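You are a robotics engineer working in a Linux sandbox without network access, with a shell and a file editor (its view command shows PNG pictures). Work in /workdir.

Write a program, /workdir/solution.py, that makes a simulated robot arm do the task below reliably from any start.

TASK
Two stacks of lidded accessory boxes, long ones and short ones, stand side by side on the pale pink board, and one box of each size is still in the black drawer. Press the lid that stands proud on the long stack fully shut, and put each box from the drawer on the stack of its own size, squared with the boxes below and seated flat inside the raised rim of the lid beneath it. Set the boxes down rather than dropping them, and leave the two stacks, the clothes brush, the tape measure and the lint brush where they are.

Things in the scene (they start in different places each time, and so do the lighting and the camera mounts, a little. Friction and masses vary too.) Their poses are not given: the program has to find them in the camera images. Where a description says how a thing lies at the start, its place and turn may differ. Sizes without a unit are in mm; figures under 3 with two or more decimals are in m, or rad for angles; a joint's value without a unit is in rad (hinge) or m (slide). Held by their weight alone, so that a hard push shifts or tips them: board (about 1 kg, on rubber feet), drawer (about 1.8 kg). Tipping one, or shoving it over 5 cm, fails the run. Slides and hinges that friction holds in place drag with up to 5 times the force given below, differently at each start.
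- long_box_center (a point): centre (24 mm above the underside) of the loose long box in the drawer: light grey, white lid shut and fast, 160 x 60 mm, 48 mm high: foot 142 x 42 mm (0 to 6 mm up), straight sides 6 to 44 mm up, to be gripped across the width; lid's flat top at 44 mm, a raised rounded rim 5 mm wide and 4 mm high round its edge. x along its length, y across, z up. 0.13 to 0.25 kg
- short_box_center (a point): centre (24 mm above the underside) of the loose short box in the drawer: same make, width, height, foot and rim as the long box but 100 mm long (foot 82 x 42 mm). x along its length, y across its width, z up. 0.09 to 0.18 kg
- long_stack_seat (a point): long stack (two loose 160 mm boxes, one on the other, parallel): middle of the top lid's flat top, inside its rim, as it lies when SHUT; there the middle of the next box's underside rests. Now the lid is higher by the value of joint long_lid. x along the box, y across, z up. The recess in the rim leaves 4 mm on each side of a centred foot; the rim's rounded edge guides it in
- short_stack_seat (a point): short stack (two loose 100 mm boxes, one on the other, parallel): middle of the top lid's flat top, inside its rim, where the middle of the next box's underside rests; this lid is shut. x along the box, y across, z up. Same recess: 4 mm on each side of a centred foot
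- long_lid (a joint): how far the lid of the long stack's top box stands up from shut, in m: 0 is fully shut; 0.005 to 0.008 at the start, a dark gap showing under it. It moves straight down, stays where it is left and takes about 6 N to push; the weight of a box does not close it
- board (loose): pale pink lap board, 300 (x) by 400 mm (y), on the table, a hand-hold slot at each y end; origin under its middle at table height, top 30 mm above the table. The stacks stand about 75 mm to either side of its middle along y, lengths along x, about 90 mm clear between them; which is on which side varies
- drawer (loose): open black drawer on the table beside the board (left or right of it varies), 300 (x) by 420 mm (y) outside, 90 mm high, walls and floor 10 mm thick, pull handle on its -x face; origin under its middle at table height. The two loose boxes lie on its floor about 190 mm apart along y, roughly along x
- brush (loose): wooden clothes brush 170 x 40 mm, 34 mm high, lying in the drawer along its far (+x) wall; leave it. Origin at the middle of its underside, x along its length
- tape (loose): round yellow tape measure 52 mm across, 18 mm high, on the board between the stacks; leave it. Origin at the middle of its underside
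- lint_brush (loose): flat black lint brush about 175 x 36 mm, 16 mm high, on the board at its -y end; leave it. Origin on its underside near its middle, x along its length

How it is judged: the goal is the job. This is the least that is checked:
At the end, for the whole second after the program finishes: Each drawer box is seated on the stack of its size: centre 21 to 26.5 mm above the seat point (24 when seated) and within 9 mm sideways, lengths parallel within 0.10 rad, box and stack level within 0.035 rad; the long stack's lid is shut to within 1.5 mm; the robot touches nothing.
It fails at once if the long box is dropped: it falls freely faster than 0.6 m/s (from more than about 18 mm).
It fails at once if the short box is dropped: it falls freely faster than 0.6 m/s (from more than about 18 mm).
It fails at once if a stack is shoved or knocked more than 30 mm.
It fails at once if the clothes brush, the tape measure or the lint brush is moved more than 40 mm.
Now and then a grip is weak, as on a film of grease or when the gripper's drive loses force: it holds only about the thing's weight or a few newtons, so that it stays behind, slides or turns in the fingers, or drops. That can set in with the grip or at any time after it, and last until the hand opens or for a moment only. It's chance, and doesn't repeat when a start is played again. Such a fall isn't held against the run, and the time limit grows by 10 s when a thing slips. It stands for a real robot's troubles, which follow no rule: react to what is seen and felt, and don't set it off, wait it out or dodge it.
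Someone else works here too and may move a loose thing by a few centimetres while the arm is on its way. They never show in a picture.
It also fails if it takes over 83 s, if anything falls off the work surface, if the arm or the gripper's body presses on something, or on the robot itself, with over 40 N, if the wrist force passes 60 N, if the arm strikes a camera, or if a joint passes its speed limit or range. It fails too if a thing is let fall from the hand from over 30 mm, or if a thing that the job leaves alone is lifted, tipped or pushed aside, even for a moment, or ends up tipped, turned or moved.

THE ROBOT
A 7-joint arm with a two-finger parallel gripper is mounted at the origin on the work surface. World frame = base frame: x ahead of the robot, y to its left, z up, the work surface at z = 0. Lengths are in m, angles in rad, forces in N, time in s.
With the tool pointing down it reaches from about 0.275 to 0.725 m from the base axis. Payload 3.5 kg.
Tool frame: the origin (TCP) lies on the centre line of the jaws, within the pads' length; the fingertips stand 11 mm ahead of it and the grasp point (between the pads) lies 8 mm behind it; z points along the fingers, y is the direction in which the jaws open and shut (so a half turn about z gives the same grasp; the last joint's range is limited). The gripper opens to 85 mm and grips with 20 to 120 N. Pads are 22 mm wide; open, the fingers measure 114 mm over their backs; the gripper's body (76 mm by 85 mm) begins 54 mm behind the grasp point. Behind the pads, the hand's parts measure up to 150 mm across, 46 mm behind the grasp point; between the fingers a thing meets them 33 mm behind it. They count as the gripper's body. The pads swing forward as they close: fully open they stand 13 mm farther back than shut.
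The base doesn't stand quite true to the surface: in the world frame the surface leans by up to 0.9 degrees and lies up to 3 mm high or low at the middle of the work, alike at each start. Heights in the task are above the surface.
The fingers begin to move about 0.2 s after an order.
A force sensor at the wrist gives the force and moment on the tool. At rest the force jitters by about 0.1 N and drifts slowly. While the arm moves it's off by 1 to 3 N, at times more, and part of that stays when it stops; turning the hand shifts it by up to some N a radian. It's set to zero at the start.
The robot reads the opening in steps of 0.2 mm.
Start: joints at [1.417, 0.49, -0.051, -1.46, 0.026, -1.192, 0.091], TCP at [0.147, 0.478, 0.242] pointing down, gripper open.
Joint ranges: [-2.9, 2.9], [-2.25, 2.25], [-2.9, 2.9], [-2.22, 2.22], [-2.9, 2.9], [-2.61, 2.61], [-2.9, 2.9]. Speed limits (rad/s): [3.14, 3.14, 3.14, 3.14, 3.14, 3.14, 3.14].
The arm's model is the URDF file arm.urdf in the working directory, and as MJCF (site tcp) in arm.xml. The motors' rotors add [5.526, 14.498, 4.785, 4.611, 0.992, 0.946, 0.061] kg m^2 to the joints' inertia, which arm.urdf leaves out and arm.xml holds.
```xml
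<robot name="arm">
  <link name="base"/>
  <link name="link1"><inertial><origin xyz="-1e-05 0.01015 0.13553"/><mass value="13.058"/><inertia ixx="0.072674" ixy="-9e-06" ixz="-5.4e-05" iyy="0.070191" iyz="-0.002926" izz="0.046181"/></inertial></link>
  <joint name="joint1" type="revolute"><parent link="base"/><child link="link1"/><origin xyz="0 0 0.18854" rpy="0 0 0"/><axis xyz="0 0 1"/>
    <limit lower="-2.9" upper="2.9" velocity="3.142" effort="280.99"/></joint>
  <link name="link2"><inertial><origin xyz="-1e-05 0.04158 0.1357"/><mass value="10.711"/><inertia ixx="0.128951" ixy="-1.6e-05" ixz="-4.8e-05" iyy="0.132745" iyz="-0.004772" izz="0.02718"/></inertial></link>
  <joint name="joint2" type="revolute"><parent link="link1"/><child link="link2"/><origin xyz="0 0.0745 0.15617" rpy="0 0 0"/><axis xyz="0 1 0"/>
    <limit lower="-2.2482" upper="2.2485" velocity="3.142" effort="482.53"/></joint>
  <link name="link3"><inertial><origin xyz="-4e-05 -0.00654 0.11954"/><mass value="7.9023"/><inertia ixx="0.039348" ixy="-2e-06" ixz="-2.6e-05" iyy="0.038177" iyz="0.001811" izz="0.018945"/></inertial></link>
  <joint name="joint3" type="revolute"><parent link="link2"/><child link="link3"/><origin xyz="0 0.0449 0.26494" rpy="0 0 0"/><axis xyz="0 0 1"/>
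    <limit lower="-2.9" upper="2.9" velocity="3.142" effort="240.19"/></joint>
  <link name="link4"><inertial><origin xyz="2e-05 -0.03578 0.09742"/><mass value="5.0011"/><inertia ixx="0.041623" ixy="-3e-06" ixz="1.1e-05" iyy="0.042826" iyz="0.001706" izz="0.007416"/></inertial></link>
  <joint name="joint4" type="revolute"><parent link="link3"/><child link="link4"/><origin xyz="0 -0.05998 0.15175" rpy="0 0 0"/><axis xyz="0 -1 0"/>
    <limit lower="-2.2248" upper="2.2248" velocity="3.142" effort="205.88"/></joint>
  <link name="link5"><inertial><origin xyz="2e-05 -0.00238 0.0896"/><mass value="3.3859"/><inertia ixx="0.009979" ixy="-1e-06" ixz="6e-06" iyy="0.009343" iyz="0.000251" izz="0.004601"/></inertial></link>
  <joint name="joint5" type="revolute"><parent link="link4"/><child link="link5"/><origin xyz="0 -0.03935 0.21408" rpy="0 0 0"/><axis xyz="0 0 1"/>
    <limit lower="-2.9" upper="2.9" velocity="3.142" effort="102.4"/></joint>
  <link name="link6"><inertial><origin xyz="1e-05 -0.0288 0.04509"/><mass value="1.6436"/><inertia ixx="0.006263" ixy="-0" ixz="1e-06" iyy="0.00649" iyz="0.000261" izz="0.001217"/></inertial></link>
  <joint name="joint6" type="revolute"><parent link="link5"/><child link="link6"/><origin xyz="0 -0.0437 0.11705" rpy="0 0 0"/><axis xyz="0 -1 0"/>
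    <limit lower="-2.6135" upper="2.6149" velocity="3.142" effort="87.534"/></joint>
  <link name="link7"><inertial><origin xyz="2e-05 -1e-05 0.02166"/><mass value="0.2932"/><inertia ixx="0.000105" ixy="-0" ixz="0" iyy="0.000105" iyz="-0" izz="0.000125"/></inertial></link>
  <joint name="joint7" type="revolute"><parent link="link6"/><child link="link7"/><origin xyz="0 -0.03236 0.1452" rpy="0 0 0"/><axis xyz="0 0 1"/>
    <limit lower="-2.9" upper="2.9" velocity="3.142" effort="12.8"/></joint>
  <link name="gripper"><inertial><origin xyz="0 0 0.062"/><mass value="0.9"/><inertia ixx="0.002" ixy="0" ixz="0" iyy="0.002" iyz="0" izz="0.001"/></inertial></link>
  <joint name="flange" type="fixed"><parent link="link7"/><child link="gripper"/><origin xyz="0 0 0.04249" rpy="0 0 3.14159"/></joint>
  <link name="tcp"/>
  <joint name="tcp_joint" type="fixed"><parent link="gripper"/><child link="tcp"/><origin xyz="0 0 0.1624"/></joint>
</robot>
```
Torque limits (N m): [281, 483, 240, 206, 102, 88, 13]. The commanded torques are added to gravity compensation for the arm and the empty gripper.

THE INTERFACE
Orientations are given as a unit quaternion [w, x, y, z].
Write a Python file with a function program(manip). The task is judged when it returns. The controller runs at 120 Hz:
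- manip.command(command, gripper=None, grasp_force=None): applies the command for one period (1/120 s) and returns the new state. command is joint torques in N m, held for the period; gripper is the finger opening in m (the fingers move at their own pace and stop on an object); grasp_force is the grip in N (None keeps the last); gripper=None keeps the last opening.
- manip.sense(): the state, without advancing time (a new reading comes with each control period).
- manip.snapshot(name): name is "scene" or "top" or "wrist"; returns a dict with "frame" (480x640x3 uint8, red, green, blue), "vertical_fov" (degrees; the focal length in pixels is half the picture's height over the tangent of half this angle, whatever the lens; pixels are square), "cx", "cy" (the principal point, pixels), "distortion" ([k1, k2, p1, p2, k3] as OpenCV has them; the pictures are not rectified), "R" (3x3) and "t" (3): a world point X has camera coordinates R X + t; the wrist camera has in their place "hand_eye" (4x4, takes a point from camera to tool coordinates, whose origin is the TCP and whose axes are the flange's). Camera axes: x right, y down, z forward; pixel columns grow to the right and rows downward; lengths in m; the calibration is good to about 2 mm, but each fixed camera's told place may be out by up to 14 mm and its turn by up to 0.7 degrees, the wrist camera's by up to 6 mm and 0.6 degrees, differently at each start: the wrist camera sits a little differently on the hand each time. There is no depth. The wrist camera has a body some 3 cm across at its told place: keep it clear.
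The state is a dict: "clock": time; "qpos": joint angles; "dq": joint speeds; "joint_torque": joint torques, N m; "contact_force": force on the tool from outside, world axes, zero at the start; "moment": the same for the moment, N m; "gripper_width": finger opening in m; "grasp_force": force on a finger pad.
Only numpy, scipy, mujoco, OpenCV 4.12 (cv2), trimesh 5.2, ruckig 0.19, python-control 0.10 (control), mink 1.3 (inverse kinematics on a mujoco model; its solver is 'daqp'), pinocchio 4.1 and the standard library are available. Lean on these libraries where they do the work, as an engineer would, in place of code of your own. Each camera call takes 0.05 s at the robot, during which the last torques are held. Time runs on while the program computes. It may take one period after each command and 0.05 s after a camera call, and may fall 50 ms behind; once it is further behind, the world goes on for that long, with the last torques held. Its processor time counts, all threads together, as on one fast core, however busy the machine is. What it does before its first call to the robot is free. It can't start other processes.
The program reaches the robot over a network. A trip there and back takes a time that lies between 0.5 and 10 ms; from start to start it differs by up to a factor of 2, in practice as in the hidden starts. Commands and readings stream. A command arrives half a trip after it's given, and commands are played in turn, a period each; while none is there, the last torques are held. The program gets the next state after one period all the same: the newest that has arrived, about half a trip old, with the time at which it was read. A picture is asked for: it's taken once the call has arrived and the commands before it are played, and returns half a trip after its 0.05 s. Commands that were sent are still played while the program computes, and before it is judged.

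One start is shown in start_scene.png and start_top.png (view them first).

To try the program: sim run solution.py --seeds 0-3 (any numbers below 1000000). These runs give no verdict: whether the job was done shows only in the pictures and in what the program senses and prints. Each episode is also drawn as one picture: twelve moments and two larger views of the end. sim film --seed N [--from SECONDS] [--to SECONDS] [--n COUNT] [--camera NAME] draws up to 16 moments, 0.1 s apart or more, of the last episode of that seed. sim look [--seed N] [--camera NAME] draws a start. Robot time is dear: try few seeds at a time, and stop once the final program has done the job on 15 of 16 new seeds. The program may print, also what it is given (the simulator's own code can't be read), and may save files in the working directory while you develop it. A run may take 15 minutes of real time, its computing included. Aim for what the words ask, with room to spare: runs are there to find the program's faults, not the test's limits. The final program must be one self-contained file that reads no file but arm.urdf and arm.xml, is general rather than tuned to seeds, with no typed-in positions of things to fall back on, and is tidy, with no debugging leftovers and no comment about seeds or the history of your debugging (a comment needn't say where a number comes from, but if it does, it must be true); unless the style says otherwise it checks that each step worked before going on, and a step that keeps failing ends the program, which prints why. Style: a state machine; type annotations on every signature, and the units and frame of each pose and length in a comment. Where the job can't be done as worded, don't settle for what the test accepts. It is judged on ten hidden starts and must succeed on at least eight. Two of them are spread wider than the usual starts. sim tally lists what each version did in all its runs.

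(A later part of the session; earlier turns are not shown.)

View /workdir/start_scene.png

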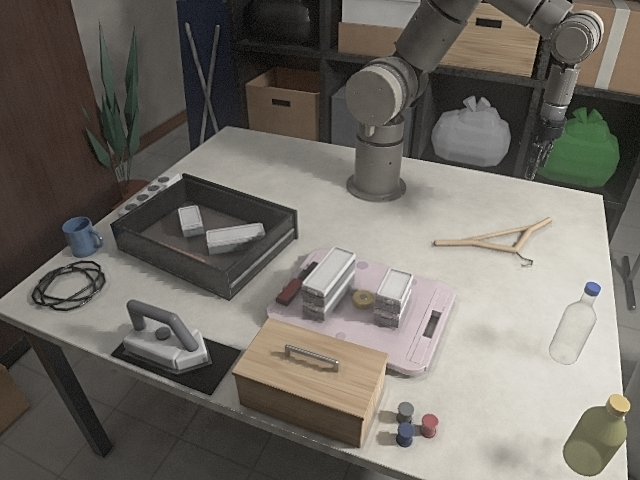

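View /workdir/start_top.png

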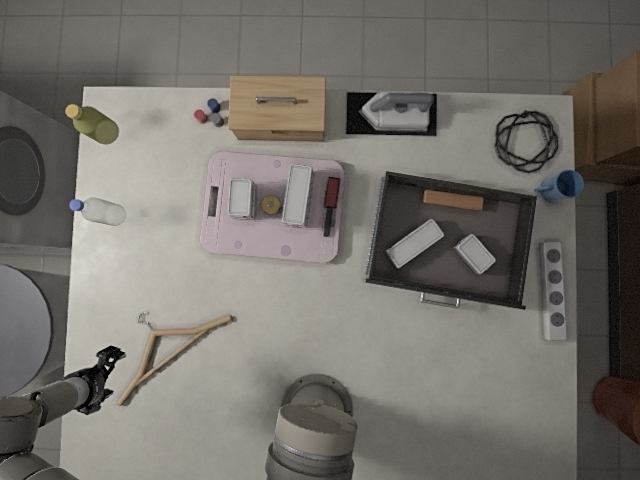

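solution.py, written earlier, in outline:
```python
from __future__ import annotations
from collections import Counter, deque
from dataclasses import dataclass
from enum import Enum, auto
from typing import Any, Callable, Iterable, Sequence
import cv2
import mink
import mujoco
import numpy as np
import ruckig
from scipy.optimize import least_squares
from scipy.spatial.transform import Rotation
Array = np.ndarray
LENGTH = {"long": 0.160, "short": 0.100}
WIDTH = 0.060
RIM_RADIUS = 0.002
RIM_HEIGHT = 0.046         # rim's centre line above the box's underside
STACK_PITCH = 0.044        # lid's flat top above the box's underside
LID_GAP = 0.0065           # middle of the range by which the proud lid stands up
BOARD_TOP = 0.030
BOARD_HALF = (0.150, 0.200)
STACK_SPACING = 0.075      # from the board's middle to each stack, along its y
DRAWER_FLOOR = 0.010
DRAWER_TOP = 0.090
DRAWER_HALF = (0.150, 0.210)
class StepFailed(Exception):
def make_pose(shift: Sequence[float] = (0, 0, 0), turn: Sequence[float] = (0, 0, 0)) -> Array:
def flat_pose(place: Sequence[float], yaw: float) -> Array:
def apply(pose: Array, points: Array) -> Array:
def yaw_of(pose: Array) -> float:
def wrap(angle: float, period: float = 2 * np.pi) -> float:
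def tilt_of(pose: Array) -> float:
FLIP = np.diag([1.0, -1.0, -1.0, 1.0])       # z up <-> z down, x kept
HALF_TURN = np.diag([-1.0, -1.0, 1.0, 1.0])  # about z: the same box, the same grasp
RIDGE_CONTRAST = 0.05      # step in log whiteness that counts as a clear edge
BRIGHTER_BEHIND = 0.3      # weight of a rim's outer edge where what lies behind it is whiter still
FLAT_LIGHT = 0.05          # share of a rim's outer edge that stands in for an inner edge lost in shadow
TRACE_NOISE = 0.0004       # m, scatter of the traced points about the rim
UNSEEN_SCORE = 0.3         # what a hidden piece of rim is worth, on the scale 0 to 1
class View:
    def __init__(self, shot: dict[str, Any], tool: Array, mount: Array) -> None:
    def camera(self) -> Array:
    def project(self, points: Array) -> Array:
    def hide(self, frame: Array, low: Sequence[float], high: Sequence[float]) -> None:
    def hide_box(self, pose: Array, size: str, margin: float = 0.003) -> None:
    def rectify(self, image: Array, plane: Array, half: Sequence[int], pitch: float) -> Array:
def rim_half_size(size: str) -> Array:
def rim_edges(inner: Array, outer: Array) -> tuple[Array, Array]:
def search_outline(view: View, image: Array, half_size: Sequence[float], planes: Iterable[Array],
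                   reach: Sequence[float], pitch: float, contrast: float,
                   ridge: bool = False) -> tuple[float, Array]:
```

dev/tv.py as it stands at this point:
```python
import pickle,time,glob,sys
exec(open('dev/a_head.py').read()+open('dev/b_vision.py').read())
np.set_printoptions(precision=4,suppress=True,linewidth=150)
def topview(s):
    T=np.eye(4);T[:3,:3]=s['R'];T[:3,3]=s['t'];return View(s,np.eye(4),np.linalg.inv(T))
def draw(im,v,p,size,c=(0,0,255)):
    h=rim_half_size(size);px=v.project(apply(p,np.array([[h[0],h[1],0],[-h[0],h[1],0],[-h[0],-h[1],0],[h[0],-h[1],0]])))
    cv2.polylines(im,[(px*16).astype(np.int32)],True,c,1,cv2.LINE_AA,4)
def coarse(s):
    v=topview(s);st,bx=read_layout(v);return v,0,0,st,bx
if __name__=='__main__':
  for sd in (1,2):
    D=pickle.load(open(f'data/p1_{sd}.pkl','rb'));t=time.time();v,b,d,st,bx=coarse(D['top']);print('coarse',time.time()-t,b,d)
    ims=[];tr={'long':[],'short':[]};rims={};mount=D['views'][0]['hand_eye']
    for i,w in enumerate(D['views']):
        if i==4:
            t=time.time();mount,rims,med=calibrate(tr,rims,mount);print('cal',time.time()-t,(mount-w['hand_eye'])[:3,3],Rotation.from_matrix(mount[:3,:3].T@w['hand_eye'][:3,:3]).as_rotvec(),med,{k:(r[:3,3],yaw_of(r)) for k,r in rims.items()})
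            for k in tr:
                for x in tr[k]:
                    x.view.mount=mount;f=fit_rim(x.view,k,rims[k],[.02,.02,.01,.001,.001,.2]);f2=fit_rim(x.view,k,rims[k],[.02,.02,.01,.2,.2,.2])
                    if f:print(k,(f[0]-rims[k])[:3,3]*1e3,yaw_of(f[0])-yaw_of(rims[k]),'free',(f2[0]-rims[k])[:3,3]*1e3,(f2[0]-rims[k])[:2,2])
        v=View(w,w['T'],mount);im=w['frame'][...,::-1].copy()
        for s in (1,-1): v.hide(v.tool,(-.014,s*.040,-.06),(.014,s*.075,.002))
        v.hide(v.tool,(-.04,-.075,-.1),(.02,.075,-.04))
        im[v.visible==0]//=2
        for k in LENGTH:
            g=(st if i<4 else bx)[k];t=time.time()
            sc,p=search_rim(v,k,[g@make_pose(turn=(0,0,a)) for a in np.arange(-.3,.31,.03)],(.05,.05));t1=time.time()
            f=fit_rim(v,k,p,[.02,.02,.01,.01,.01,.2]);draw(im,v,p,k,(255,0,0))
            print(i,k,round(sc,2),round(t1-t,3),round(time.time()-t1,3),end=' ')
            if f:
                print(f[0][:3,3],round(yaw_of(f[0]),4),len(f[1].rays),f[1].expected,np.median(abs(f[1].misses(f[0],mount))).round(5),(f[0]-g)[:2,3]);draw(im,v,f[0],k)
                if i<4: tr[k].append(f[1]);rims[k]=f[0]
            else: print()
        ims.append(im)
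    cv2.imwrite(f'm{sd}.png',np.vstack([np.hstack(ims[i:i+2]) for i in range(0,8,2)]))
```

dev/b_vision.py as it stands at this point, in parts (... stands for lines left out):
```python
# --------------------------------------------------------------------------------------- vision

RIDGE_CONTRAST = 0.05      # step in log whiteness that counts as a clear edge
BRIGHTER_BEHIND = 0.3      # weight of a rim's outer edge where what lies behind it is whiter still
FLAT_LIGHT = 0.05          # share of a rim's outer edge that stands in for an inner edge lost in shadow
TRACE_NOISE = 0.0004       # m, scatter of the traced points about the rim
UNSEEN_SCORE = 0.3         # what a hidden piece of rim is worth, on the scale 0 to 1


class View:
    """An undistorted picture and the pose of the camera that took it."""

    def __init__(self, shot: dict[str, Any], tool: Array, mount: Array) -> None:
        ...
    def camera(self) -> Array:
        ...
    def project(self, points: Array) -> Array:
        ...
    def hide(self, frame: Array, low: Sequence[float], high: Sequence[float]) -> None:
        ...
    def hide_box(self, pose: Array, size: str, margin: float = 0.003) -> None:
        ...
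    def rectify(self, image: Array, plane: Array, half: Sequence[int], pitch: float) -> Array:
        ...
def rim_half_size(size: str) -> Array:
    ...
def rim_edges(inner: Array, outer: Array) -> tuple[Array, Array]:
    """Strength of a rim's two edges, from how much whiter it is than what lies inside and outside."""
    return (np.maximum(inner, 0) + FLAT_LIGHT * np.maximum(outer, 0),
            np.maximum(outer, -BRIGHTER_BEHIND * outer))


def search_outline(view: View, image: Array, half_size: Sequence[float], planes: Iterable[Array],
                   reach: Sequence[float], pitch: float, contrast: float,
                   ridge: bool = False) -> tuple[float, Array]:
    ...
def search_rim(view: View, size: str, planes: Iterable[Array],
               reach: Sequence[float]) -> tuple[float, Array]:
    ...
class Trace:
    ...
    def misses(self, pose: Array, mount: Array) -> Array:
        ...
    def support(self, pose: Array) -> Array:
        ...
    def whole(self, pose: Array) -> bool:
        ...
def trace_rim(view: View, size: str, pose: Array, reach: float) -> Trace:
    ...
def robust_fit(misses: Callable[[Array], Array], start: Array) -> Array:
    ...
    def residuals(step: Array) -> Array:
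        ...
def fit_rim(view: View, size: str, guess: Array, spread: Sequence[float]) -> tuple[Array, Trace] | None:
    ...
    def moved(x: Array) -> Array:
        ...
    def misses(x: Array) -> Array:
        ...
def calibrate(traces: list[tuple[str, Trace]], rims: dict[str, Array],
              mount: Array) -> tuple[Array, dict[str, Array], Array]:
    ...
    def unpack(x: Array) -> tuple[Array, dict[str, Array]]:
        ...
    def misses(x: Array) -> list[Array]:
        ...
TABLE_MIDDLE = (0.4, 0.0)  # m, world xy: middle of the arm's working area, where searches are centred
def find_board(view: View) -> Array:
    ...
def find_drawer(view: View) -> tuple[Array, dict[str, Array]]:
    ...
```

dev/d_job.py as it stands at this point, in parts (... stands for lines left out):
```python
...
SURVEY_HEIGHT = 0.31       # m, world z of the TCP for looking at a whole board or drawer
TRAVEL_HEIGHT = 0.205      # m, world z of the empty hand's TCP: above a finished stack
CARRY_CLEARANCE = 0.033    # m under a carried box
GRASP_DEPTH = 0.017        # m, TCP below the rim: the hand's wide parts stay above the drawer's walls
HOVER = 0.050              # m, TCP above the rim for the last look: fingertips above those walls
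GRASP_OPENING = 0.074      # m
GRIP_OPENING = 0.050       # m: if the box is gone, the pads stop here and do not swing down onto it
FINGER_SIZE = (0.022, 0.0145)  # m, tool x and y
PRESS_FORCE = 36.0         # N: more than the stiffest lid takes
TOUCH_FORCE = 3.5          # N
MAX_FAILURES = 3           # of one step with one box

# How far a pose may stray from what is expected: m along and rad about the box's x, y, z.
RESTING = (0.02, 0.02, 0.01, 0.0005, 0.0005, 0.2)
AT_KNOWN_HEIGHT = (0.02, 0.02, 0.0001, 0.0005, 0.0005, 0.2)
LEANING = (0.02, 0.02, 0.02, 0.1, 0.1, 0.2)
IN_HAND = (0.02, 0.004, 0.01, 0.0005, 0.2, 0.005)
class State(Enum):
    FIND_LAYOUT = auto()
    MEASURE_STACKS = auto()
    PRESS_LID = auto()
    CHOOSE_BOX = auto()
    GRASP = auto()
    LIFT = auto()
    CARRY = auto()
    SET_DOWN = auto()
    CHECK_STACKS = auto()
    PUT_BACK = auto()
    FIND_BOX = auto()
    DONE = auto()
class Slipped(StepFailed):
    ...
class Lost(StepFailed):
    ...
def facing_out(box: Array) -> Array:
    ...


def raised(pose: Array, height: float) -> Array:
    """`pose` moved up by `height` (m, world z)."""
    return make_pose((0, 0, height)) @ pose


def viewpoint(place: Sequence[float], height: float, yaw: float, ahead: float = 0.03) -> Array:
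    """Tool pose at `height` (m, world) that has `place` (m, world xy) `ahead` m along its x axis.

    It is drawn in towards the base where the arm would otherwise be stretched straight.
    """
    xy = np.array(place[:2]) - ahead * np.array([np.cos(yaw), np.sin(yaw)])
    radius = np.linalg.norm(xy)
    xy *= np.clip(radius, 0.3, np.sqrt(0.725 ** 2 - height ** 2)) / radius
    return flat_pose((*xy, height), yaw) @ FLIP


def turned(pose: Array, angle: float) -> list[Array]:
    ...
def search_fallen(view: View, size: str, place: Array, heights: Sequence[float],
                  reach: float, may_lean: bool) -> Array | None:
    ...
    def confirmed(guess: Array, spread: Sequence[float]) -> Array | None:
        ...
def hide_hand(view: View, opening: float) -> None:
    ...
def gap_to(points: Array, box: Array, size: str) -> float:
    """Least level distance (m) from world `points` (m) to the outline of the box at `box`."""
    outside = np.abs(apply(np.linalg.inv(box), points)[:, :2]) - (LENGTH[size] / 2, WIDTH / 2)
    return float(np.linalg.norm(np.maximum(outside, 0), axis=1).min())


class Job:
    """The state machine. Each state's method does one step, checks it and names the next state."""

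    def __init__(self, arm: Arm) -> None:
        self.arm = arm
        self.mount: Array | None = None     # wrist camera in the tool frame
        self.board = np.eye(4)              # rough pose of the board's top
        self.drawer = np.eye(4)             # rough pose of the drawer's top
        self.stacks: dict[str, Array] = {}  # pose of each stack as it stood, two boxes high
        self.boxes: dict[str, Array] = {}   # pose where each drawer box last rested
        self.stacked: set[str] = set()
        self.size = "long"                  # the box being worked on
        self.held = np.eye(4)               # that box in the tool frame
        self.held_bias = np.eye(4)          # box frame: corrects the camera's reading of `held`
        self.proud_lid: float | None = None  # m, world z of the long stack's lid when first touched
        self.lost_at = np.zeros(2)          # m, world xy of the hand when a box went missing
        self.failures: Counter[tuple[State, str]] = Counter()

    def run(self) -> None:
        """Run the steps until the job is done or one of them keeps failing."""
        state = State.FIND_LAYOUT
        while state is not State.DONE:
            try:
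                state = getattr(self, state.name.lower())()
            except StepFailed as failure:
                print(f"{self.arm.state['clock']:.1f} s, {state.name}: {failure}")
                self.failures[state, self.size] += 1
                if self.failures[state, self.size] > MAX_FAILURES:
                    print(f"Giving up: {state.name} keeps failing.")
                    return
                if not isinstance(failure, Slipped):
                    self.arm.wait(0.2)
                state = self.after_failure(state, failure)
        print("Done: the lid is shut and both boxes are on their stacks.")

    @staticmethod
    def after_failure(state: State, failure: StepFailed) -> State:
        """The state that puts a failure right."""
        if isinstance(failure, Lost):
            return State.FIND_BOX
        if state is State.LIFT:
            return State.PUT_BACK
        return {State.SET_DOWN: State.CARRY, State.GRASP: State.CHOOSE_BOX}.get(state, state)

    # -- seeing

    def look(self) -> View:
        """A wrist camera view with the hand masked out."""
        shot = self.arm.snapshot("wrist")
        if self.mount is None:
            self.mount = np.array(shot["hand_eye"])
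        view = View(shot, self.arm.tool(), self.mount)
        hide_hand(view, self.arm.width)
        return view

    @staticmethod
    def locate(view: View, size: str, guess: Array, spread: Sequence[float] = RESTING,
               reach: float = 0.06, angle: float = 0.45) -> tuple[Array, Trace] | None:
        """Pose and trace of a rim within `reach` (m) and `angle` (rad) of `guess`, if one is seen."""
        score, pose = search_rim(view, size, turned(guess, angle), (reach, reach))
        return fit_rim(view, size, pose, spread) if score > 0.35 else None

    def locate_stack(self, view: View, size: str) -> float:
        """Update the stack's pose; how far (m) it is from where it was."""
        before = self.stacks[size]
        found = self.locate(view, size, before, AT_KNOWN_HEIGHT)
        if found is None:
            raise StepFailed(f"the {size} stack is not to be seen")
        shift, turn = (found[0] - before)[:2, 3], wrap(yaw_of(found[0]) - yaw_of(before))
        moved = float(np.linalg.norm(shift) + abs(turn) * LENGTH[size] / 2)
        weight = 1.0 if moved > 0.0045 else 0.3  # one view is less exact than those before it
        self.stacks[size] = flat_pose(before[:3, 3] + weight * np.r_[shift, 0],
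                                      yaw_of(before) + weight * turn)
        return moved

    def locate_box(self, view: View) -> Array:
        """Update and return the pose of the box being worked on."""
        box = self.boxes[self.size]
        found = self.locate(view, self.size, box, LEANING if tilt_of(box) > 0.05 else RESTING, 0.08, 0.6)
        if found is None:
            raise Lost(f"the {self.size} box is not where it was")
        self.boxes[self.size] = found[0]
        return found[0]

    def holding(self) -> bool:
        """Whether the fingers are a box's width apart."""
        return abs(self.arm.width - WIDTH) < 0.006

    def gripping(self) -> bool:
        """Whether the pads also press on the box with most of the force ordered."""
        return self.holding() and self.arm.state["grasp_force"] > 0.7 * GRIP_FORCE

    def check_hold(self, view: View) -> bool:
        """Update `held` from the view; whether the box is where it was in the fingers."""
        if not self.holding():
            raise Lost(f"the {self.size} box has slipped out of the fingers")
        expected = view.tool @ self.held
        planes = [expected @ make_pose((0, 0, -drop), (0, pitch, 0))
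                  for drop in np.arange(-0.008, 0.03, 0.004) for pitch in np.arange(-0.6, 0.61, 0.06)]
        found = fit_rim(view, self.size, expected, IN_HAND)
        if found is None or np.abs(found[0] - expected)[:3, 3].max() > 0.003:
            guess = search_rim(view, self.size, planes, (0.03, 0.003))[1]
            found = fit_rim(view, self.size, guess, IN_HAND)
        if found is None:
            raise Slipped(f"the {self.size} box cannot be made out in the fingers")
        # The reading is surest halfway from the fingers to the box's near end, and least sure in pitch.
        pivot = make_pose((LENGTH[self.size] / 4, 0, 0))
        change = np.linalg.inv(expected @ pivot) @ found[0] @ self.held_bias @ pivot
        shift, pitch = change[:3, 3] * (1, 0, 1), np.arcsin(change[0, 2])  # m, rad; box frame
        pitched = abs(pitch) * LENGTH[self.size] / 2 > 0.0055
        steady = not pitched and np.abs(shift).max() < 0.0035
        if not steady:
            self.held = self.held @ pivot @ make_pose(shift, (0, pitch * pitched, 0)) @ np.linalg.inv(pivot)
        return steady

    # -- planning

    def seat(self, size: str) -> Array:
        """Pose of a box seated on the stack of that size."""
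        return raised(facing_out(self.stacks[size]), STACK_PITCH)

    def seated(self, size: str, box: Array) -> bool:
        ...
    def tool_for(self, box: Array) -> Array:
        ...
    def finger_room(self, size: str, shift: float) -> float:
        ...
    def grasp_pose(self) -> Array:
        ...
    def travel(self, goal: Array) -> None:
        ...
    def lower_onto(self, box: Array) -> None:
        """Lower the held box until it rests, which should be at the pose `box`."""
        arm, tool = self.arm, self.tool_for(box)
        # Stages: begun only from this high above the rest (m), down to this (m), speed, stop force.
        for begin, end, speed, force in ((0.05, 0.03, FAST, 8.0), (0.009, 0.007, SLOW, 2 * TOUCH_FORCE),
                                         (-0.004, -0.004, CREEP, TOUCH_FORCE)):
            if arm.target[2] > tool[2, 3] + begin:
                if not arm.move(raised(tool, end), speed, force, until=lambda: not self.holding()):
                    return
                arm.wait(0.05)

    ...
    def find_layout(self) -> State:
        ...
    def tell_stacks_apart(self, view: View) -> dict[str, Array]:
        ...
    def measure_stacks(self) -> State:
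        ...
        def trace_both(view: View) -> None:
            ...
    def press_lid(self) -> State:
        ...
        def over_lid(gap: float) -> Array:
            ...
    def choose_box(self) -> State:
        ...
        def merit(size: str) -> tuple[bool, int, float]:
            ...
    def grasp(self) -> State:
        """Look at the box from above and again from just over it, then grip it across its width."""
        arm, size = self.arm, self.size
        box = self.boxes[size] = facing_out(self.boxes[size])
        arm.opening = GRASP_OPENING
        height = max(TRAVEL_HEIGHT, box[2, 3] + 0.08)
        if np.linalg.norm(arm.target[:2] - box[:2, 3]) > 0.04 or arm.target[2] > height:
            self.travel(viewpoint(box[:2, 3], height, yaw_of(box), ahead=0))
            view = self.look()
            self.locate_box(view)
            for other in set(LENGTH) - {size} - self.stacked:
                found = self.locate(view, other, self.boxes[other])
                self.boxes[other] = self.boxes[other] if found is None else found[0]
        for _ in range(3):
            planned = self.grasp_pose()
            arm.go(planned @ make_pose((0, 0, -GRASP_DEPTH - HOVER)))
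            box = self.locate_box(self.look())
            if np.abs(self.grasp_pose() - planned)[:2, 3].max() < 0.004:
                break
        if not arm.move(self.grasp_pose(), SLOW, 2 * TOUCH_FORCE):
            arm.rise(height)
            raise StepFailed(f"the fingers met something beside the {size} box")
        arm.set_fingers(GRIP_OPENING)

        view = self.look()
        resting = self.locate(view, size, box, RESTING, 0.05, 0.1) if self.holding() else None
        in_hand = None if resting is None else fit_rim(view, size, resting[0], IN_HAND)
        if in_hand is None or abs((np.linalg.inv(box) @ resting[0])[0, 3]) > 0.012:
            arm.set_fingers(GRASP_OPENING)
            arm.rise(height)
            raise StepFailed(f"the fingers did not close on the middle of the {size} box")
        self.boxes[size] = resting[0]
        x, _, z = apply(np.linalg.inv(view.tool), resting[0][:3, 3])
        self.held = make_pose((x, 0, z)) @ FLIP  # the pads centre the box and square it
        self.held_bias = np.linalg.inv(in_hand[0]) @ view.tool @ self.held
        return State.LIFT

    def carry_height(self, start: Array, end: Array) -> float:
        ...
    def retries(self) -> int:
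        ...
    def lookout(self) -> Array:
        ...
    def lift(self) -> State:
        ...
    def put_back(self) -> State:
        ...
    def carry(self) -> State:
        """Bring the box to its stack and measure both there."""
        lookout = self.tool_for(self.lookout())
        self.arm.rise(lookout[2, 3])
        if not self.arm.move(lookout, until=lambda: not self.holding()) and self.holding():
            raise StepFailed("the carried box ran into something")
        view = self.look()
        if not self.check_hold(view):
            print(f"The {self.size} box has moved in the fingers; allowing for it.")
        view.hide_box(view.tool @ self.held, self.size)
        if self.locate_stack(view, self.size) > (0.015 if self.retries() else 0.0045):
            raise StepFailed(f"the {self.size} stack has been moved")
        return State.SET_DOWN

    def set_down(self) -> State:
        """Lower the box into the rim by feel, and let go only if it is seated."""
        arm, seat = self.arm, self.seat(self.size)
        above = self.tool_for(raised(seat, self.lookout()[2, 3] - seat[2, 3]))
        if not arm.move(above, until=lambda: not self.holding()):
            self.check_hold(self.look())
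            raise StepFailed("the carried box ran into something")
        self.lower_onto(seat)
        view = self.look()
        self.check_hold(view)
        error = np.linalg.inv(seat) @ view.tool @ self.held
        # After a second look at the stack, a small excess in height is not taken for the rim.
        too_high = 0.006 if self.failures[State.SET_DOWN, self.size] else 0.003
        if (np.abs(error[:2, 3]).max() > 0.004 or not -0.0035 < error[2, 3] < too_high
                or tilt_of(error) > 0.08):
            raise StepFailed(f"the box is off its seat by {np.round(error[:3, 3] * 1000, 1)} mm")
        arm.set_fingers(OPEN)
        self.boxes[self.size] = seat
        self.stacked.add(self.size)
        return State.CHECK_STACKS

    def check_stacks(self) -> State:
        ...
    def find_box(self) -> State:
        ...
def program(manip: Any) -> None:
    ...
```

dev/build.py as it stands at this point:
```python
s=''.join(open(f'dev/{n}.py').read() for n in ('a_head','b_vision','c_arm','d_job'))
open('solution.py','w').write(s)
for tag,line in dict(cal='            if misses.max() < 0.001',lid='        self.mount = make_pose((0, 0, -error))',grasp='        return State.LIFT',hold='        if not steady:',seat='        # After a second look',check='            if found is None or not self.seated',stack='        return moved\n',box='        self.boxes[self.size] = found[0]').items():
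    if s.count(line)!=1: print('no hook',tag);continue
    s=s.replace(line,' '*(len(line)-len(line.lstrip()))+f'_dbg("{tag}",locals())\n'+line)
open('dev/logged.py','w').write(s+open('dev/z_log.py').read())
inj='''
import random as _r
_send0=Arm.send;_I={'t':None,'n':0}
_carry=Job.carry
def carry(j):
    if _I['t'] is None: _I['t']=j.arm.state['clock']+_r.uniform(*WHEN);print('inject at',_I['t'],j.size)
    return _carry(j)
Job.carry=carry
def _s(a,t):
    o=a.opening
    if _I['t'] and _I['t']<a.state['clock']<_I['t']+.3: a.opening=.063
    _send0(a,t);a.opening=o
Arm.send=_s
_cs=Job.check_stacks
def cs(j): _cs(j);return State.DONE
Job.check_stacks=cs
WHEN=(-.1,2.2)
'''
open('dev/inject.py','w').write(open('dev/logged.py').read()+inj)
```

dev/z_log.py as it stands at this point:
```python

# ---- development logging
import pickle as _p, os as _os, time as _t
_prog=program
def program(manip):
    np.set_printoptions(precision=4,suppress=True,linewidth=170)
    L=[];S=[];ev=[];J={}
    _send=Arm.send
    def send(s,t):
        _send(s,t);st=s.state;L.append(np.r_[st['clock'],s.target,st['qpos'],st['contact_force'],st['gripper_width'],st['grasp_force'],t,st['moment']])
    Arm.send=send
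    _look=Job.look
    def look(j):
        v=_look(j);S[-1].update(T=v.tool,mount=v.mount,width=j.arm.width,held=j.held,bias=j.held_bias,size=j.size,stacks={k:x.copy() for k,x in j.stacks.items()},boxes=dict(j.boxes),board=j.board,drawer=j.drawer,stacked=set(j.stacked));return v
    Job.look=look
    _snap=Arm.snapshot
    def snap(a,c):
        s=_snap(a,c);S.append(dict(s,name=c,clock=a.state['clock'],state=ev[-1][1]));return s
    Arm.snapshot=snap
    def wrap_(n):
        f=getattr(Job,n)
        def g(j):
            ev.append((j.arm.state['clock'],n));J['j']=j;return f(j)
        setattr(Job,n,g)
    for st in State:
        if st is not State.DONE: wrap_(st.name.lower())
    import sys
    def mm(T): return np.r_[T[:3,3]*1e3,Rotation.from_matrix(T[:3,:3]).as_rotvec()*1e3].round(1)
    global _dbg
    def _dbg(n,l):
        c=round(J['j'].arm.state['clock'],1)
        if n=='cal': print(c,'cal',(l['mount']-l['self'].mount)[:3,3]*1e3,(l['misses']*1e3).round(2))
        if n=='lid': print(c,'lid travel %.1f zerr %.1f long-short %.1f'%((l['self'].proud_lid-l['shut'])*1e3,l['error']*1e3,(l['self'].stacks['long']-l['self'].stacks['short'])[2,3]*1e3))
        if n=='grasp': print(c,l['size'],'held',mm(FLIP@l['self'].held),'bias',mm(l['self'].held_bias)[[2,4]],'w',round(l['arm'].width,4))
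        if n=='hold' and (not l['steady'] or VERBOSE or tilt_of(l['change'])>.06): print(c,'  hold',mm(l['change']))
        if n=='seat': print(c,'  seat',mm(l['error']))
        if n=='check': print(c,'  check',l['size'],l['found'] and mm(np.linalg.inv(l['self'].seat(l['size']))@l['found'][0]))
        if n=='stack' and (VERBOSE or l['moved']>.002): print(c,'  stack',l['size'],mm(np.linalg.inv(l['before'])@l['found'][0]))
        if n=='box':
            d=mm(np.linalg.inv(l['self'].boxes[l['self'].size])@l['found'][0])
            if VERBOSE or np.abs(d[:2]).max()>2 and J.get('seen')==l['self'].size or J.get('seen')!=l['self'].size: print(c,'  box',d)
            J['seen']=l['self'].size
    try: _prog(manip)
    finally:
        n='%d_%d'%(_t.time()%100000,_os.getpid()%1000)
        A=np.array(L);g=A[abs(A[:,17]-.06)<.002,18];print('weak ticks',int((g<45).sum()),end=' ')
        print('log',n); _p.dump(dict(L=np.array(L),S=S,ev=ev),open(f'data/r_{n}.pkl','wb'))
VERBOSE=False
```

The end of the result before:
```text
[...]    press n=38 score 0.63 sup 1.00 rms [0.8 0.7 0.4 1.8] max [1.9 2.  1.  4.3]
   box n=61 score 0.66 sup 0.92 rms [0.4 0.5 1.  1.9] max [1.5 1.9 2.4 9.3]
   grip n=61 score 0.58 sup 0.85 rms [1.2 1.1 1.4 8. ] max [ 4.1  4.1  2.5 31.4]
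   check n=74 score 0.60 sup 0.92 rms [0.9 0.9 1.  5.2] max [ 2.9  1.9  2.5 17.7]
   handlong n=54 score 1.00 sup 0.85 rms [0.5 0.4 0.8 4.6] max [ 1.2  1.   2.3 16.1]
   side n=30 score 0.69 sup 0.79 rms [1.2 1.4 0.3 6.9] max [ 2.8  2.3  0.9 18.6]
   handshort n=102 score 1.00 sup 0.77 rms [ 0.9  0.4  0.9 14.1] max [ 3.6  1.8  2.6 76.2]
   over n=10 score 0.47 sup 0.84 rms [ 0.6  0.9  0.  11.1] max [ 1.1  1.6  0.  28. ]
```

```bash
cd /workdir; python3 - <<'E'
def sub(s,a,b):
    assert s.count(a)==1,a
    return s.replace(a,b)
s=open('dev/b_vision.py').read()
s=sub(s,"FLAT_LIGHT = 0.05          # share of a rim's outer edge that stands in for an inner edge lost in shadow\n","")
s=sub(s,'''    return (np.maximum(inner, 0) + FLAT_LIGHT * np.maximum(outer, 0),
            np.maximum(outer, -BRIGHTER_BEHIND * outer))''','''    return np.maximum(inner, 0), np.maximum(outer, -BRIGHTER_BEHIND * outer)''')
open('dev/b_vision.py','w').write(s)
s=open('dev/d_job.py').read()
s=sub(s,'''        score, pose = search_rim(view, size, turned(guess, angle), (reach, reach))
        return fit_rim(view, size, pose, spread) if score > 0.35 else None
''','''        return fit_rim(view, size, search_rim(view, size, turned(guess, angle), (reach, reach))[1], spread)
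''')
s=sub(s,'''    def locate_stack(self, view: View, size: str) -> float:
        """Update the stack's pose; how far (m) it is from where it was."""
        before = self.stacks[size]
        found = self.locate(view, size, before, AT_KNOWN_HEIGHT)
        if found is None:
            raise StepFailed(f"the {size} stack is not to be seen")
''','''    def locate_stack(self, view: View, size: str, in_full_view: bool = True) -> float:
        """Update the stack's pose; how far (m) it is from where it was."""
        before = self.stacks[size]
        found = (self.locate(view, size, before, AT_KNOWN_HEIGHT) if in_full_view
                 else fit_rim(view, size, before, AT_KNOWN_HEIGHT))
        if found is None:
            raise StepFailed(f"the {size} stack is not to be seen where it was")
''')
s=sub(s,"else 0.3  #","else 0.25  #")
s=sub(s,"        if self.locate_stack(view, self.size) > (0.015 if self.retries() else 0.0045):","        in_full_view = self.retries() > 0\n        if self.locate_stack(view, self.size, in_full_view) > (0.015 if in_full_view else 0.0045):")
a=s.index("        planes = [expected @ make_pose");b=s.index("    # -- planning")
s=s[:a]+'''        found = fit_rim(view, self.size, expected, RESTING)
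        if found is not None and np.all(np.abs(np.linalg.inv(expected) @ found[0])[:3, 3] < HOLD_TOLERANCE):
            return True
        planes = [expected @ make_pose((0, 0, -drop), (0, pitch, 0))
                  for drop in np.arange(-0.012, 0.03, 0.004) for pitch in np.arange(-0.6, 0.61, 0.06)]
        found = fit_rim(view, self.size, search_rim(view, self.size, planes, (0.02, 0.003))[1], SLIPPED)
        if found is None:
            raise Slipped(f"the {self.size} box cannot be made out in the fingers")
        # The reading is surest halfway from the fingers to the box's near end, and least sure in pitch.
        pivot = make_pose((LENGTH[self.size] / 4, 0, 0))
        change = np.linalg.inv(expected @ pivot) @ found[0] @ pivot
        shift, pitch = change[:3, 3] * (1, 0, 1), np.arcsin(change[0, 2])  # m, rad; box frame
        if abs(pitch) * LENGTH[self.size] / 2 < 0.005:
            pitch = 0.0
        self.held = self.held @ pivot @ make_pose(shift, (0, pitch, 0)) @ np.linalg.inv(pivot)
        return False

'''+s[b:]
s=s.replace("IN_HAND = ","SLIPPED = ")
s=sub(s,"MAX_FAILURES =","HOLD_TOLERANCE = (0.0025, 0.003, 0.0035)  # m, box frame: a larger shift in the fingers is a slip\nMAX_FAILURES =")
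s=sub(s,"        self.held_bias = np.eye(4)          # box frame: corrects the camera's reading of `held`\n","")
a=s.index("        resting = self.locate(view, size, box");b=s.index("        return State.LIFT")
s=s[:a]+'''        found = fit_rim(view, size, view.tool @ squared(view.tool, box), RESTING) if self.holding() else None
        if found is None:
            arm.set_fingers(GRASP_OPENING)
            arm.rise(height)
            raise StepFailed(f"the fingers did not close on the {size} box where they should")
        self.boxes[size], self.held = found[0], squared(view.tool, found[0])
'''+s[b:]
s=sub(s,"def viewpoint(",'''def squared(tool: Array, box: Array) -> Array:
    """Pose in the tool frame of the box at `box`, once the pads have centred and squared it."""
    x, _, z = apply(np.linalg.inv(tool), box[:3, 3])
    return make_pose((x, 0, z)) @ FLIP


def viewpoint(''')
s=sub(s,"(-0.004, -0.004, CREEP","(-0.007, -0.007, CREEP");s=sub(s,"not -0.0035 < error","not -0.005 < error")
open('dev/d_job.py','w').write(s)
s=open('dev/build.py').read()
s=s.replace("hold='        if not steady:'","hold='        if abs(pitch) * LENGTH'")
open('dev/build.py','w').write(s)
s=open('dev/z_log.py').read()
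s=s.replace(",'bias',mm(l['self'].held_bias)[[2,4]]","").replace(" and (not l['steady'] or VERBOSE or tilt_of(l['change'])>.06)","").replace("bias=j.held_bias,","").replace("mm(FLIP@l['self'].held)","mm(FLIP@l['self'].held)[[0,2]]")
open('dev/z_log.py','w').write(s)
E
python3 dev/build.py
cat > dev/replay2.py <<'E'
import sys;sys.path[:0]=['dev','.']
from solution import *
import pickle,glob
np.set_printoptions(precision=1,suppress=True,linewidth=170)
def mm(T): return np.r_[T[:3,3]*1e3,Rotation.from_matrix(T[:3,:3]).as_rotvec()*1e3].round(1)
class A: pass
n=0
for f in sorted(glob.glob('data/r_*')):
    j=Job(A());ok=False
    for s in pickle.load(open(f,'rb'))['S']:
        if s['name']!='wrist' or abs(s['width']-.06)>.005: continue
        v=View(s,s['T'],s['mount']);hide_hand(v,s['width']);j.size=k=s['size'];j.arm.width=s['width'];n+=1
        if s['state']=='grasp':
            r=fit_rim(v,k,v.tool@squared(v.tool,s['boxes'][k]),RESTING)
            if r is None: print(f,s['clock'],'grip fail');continue
            j.held=squared(v.tool,r[0]);continue
        h=j.held
        try:
            if not j.check_hold(v): print(f,round(s['clock'],1),s['state'],mm(np.linalg.inv(h)@j.held))
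        except StepFailed as e: print(f,s['clock'],e)
        if s['state']=='carry' and f[7:12]>'18800':
            v.hide_box(v.tool@j.held,k);j.stacks=dict(s['stacks'])
            try: print('   over',round(j.locate_stack(v,k,False)*1e3,1),end='')
            except StepFailed as e: print(f,s['clock'],e)
print(n)
E
OMP_NUM_THREADS=1 python3 dev/replay2.py
```

```text
data/r_17005_230.pkl 24.3 carry [-0.9  0.  -4.1  0.   0.   0. ]
data/r_17064_224.pkl 33.3 lift [  0.1   0.  -13.7   0.    0.    0. ]
data/r_17084_206.pkl 20.9 lift [ 0.  0. -0.  0.  0.  0.]
data/r_17084_206.pkl 22.1 lift [ 0.1  0.  -0.1  0.   0.   0. ]
data/r_17084_206.pkl 36.2 lift [0.1 0.  0.1 0.  0.  0. ]
data/r_17084_206.pkl 37.5 lift [ 0.2  0.  -0.   0.   0.   0. ]
data/r_17084_206.pkl 39.6 carry [-0.7  0.  -1.   0.   0.   0. ]
data/r_17084_206.pkl 40.2 carry [0.1 0.  0.2 0.  0.  0. ]
data/r_17084_206.pkl 42.7 set_down [-0.4  0.  -0.9  0.   0.   0. ]
data/r_17167_123.pkl 38.5 set_down [ 0.7  0.  -5.1  0.   0.   0. ]
data/r_17837_535.pkl 23.3 carry [-0.8  0.  -5.   0.   0.   0. ]
data/r_17898_533.pkl 19.9 lift [ -1.   0. -14.   0.   0.   0.]
data/r_17898_533.pkl 25.3 lift [ -0.1   0.  -14.    0.    0.    0. ]
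data/r_18280_591.pkl 23.525 the short box cannot be made out in the fingers
   over 1.7   over 0.9   over 1.2   over 0.6   over 0.9   over 2.9   over 0.9data/r_18894_674.pkl 34.65 the short stack is not to be seen where it was
data/r_18894_674.pkl 36.0333 the short stack is not to be seen where it was
   over 0.7   over 0.8   over 0.9   over 1.8   over 0.8data/r_19029_696.pkl 20.0 lift [ 0.4  0.  -6.9  0.   0.   0. ]
   over 1.8   over 1.9   over 1.2   over 1.2314
```

```bash
cd /workdir; python3 - <<'E'
def sub(s,a,b):
    assert s.count(a)==1,a
    return s.replace(a,b)
s=open('dev/d_job.py').read()
s=sub(s,"HOLD_TOLERANCE = (0.0025, 0.003, 0.0035)  # m, box frame: a larger shift in the fingers is a slip","SLIP = (0.0025, np.inf, 0.0035)  # m, box frame: a larger shift in the fingers is a slip")
s=sub(s,"HOLD_TOLERANCE","SLIP")
s=sub(s,"            pitch = 0.0\n","            pitch = 0.0\n            if np.all(np.abs(shift) < SLIP):\n                return True\n")
open('dev/d_job.py','w').write(s)
E
cat >> dev/build.py <<'E'
inj='''
import random as _r
_done=set()
def _kick(p):
    a=_r.uniform(0,6.28);d=np.r_[.03*np.cos(a),.03*np.sin(a),0];print('  KICK',(d*1e3).round());return flat_pose(p[:3,3]+d,yaw_of(p)+_r.uniform(-.12,.12))
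def _w(n,f):
    o=getattr(Job,n)
    def g(j,*a):
        f(j);return o(j,*a)
    setattr(Job,n,g)
def once(k):
    if k in _done: return False
    _done.add(k);return True
def f1(j):
    if once('p'): j.stacks['long']=_kick(j.stacks['long'])
def f2(j):
    if once('c') : j.stacks[j.size]=_kick(j.stacks[j.size])
def f3(j):
    if j.stacked and once('s'): j.stacks[j.size]=_kick(j.stacks[j.size])
_lb=Job.locate_box
def lb(j,v):
    r=_lb(j,v)
    if v.tool[2,3]>.15 and once('b'+j.size): r=j.boxes[j.size]=_kick(r)
    return r
Job.locate_box=lb
_w('press_lid',f1);_w('carry',f2);_w('set_down',f3)
'''
open('dev/moved.py','w').write(open('dev/logged.py').read()+inj)
E
python3 dev/build.py; OMP_NUM_THREADS=1 python3 dev/replay2.py | grep 17084;  sim run dev/moved.py --seeds 27,34-36
```

```text
seed 27: ran (53.74 s, 1.53 s of it while the program computed)
  peaks (forces smoothed over 0.04 s; joint_speed as a share of its limit): {'wrist_N': 37.53, 'joint_speed': 0.57}
  printed:
    7.8 cal [-1.145  -4.0999  0.    ] [0.31 0.32 0.22 0.33 0.31 0.15 0.26 0.36]
      KICK [ 28. -12.   0.]
    8.6   stack long [-23.9  18.6  -0.1  -0.   -0.   -3.6]
    13.9 lid travel 6.7 zerr 3.4 long-short -0.1
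    15.9   box [-7.9 -8.9  1.3 -0.  -0.  25.7]
      KICK [-7. 29.  0.]
    16.9   box [ 29.7  -0.3  -0.7  -0.   -0.  -62.2]
    19.8 long held [ 0.2 15.3] w 0.059
      KICK [28. -9.  0.]
    23.4 s, CARRY: the long stack is not to be seen where it was
    24.8   stack long [-24.8  19.   -0.   -0.1   0.  -78.7]
    24.8 s, CARRY: the long stack has been moved
    28.5   seat [ 0.4  0.   1.9  0.  -1.1  0.9]
    30.5   check long [ 0.3  0.8 -0.1 -0.   0.  -5.7]
    32.9   box [-8.6  8.6 -1.8 -0.   0.1  7.4]
      KICK [ 9. 28.  0.]
    33.8   box [-21.1 -20.7  -0.7   0.    0.   22. ]
    36.6 short held [-0.3 15.3] w 0.059
      KICK [ 18. -24.   0.]
    43.0   seat [ 0.2 -0.5  1.8 -0.5 -0.5  0.4]
    45.1   check long [ 0.4  1.6 -1.  -0.2  0.1 -4.5]
    45.1   check short [ 0.8  1.3  5.  -0.1 -0.   1.3]
    45.1 s, CHECK_STACKS: the short box is not seated on its stack
    47.6   check long [ 0.3  1.4 -0.9 -0.2  0.1 -5. ]
    47.6   check short [ 0.7  1.3  5.3 -0.1 -0.   0.6]
    47.6 s, CHECK_STACKS: the short box is not seated on its stack
    49.9   check long [ 0.3  1.5 -1.2 -0.2  0.1 -4.6]
    49.9   check short [ 0.7  1.2  5.3 -0.1 -0.   2.2]
    49.9 s, CHECK_STACKS: the short box is not seated on its stack
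    52.4   check long [ 0.3  1.5 -1.2 -0.2  0.1 -4.6]
    52.4   check short [ 0.7  1.3  5.3 -0.1 -0.   1.1]
    52.4 s, CHECK_STACKS: the short box is not seated on its stack
    Giving up: CHECK_STACKS keeps failing.
    weak ticks 18 log 19406_818
seed 34: ran (52.58 s, 0.84 s of it while the program computed)
  peaks (forces smoothed over 0.04 s; joint_speed as a share of its limit): {'wrist_N': 36.97, 'joint_speed': 0.56}
  printed:
    9.7 cal [2.7122 1.8182 0.    ] [0.32 0.23 0.28 0.34 0.21 0.33 0.26 0.51]
      KICK [-13.  27.   0.]
    10.4   stack long [  2.7 -30.3   0.1   0.    0.2 104.6]
    15.8 lid travel 7.2 zerr 0.5 long-short 0.2
    17.5   box [10.8 -2.4  6.  -0.  -0.   9.4]
      KICK [ 16. -25.   0.]
    18.6   box [ 23.2  19.4  -1.1   0.   -0.  -62.8]
    21.3 short held [-0.  16.1] w 0.059
      KICK [29. -8.  0.]
    25.2 s, CARRY: the short stack is not to be seen where it was
    26.7   stack short [-23.5  18.8   0.1  -0.1   0.   89.4]
    26.7 s, CARRY: the short stack has been moved
    30.4   seat [-0.1 -0.2 -0.6 -0.6 -0.  -0.7]
    32.4   check short [ 0.1  0.9 -1.7 -0.   0.1  5.4]
    34.2   box [ 0.1  2.9  2.3 -0.   0.   4.8]
      KICK [-30.  -4.   0.]
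    35.2   box [ 22.4 -20.1   0.6   0.    0.1 -50.5]
    38.1 long held [-0.3 16.2] w 0.059
      KICK [-30.  -4.   0.]
    43.6   seat [ 0.1 -0.1  4.3 -0.5 -0.1  0. ]
    43.6 s, SET_DOWN: the box is off its seat by [ 0.1 -0.1  4.3] mm
    45.4   stack long [27.9 -8.1 -0.1  0.1  0.  79.2]
    45.4 s, CARRY: the long stack has been moved
    49.0   seat [ 0.1 -0.2  0.3 -0.6 -0.1  0. ]
    51.1   check long [-0.2  1.3 -0.5 -0.2  0.1 -1.1]
    51.1   check short [ 0.3  0.4 -0.1  0.   0.   4.1]
    Done: the lid is shut and both boxes are on their stacks.
    weak ticks 18 log 19402_822
seed 35: ran (53.61 s, 1.61 s of it while the program computed)
  peaks (forces smoothed over 0.04 s; joint_speed as a share of its limit): {'wrist_N': 36.67, 'joint_speed': 0.57}
  printed:
    8.1 cal [ 3.5837 -2.3149  0.    ] [0.28 0.29 0.22 0.27 0.21 0.14 0.27 0.43]
      KICK [-13.  27.   0.]
    8.8   stack long [ 14.2 -26.9   0.2   0.    0.2  39.7]
    13.8 lid travel 5.8 zerr 5.4 long-short 0.1
    15.7   box [ 1.1  2.8  0.9  0.   0.  12. ]
      KICK [ 20. -23.   0.]
    16.8   box [ -8.4  29.2  -0.7  -0.    0.  -53.7]
    19.7 long held [-0.3 14.9] w 0.059
      KICK [-29.  -8.   0.]
    23.2 s, CARRY: the long stack is not to be seen where it was
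    24.6   stack long [ 28.9   8.1  -0.   -0.1   0.  -42.7]
    24.6 s, CARRY: the long stack has been moved
    28.3   seat [ 0.1 -0.   0.  -0.1 -0.6  0.4]
    30.4   check long [-0.   0.9  0.6 -0.   0.1 -3.3]
    32.6   box [ 0.3  0.2 -0.9 -0.  -0.  -6.5]
      KICK [15. 26.  0.]
    33.6   box [ 17.1 -24.6   0.8   0.    0.  -13.9]
    36.4 short held [ 0.4 15. ] w 0.059
      KICK [26. 15.  0.]
    42.7   seat [ 0.4  0.1  2.6  0.3 -1.1  0.6]
    44.7   check long [ 0.   1.5  0.  -0.1  0.1 -2.7]
    44.7   check short [ 0.1  1.   5.5 -0.1 -0.   2.8]
    44.7 s, CHECK_STACKS: the short box is not seated on its stack
    47.3   check long [ 0.1  1.3 -0.  -0.1  0.1 -2.4]
    47.3   check short [ 0.   0.9  5.6 -0.1 -0.   1.6]
    47.3 s, CHECK_STACKS: the short box is not seated on its stack
    49.7   check long [ 0.2  1.3  0.2 -0.1  0.1 -2.4]
    49.7   check short [ 0.1  0.9  5.6 -0.1 -0.   2.4]
    49.7 s, CHECK_STACKS: the short box is not seated on its stack
    52.2   check long [ 0.2  1.4  0.1 -0.1  0.1 -2.1]
    52.2   check short [ 0.   0.9  5.6 -0.1 -0.   3.4]
    52.2 s, CHECK_STACKS: the short box is not seated on its stack
    Giving up: CHECK_STACKS keeps failing.
    weak ticks 19 log 19412_820
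seed 36: ran (53.32 s, 0.83 s of it while the program computed)
  peaks (forces smoothed over 0.04 s; joint_speed as a share of its limit): {'wrist_N': 36.16, 'joint_speed': 0.57}
  printed:
    9.9 cal [-1.7191 -3.5984  0.    ] [0.32 0.19 0.22 0.45 0.22 0.27 0.21 0.37]
      KICK [-16. -26.   0.]
    10.7   stack long [11.7 28.  -0.  -0.1  0.1 81.3]
    15.6 lid travel 5.8 zerr 3.5 long-short 0.1
    17.1   box [ 4.5  2.7  0.9 -0.   0.  13.5]
      KICK [26. 14.  0.]
    18.3   box [-29.4  -5.3   0.7   0.    0.   -0.1]
    21.0 short held [-0.6 14.6] w 0.059
      KICK [-20. -22.   0.]
    24.6 s, CARRY: the short stack is not to be seen where it was
    26.1   stack short [ 13.6  26.9   0.   -0.1  -0.  131.6]
    26.1 s, CARRY: the short stack has been moved
    30.0   seat [ 0.1 -0.3 -2.1 -0.5 -0.4 -0.7]
    32.0   check short [ 0.2  1.  -2.1 -0.   0.1 -1.8]
    34.3   box [ 1.   0.5  2.  -0.   0.  -0.6]
      KICK [24. 19.  0.]
    35.3   box [  2.6 -29.5  -0.6   0.    0.  -81.7]
    38.2 long held [-0.5 16.2] w 0.059
      KICK [  0. -30.   0.]
    44.3   seat [ 0.1 -0.5  3.9 -1.2 -0.6 -0.3]
    44.3 s, SET_DOWN: the box is off its seat by [ 0.1 -0.5  3.9] mm
    46.0   stack long [ -1.8  29.2   0.1  -0.1   0.1 -32.9]
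    46.0 s, CARRY: the long stack has been moved
    49.8   seat [ 0.2 -0.3  0.6 -0.5 -0.8 -0.2]
    51.9   check long [ 0.9  1.  -0.6 -0.1  0.1  0.6]
    51.9   check short [ 0.8  0.8 -0.  -0.  -0.  -1.4]
    Done: the lid is shut and both boxes are on their stacks.
    weak ticks 18 log 19405_819
seed 27 drawn, picture: /workdir/pics/film_41_27.png
seed 34 drawn, picture: /workdir/pics/film_41_34.png
seed 35 drawn, picture: /workdir/pics/film_41_35.png
seed 36 drawn, picture: /workdir/pics/film_41_36.png
4 run
```

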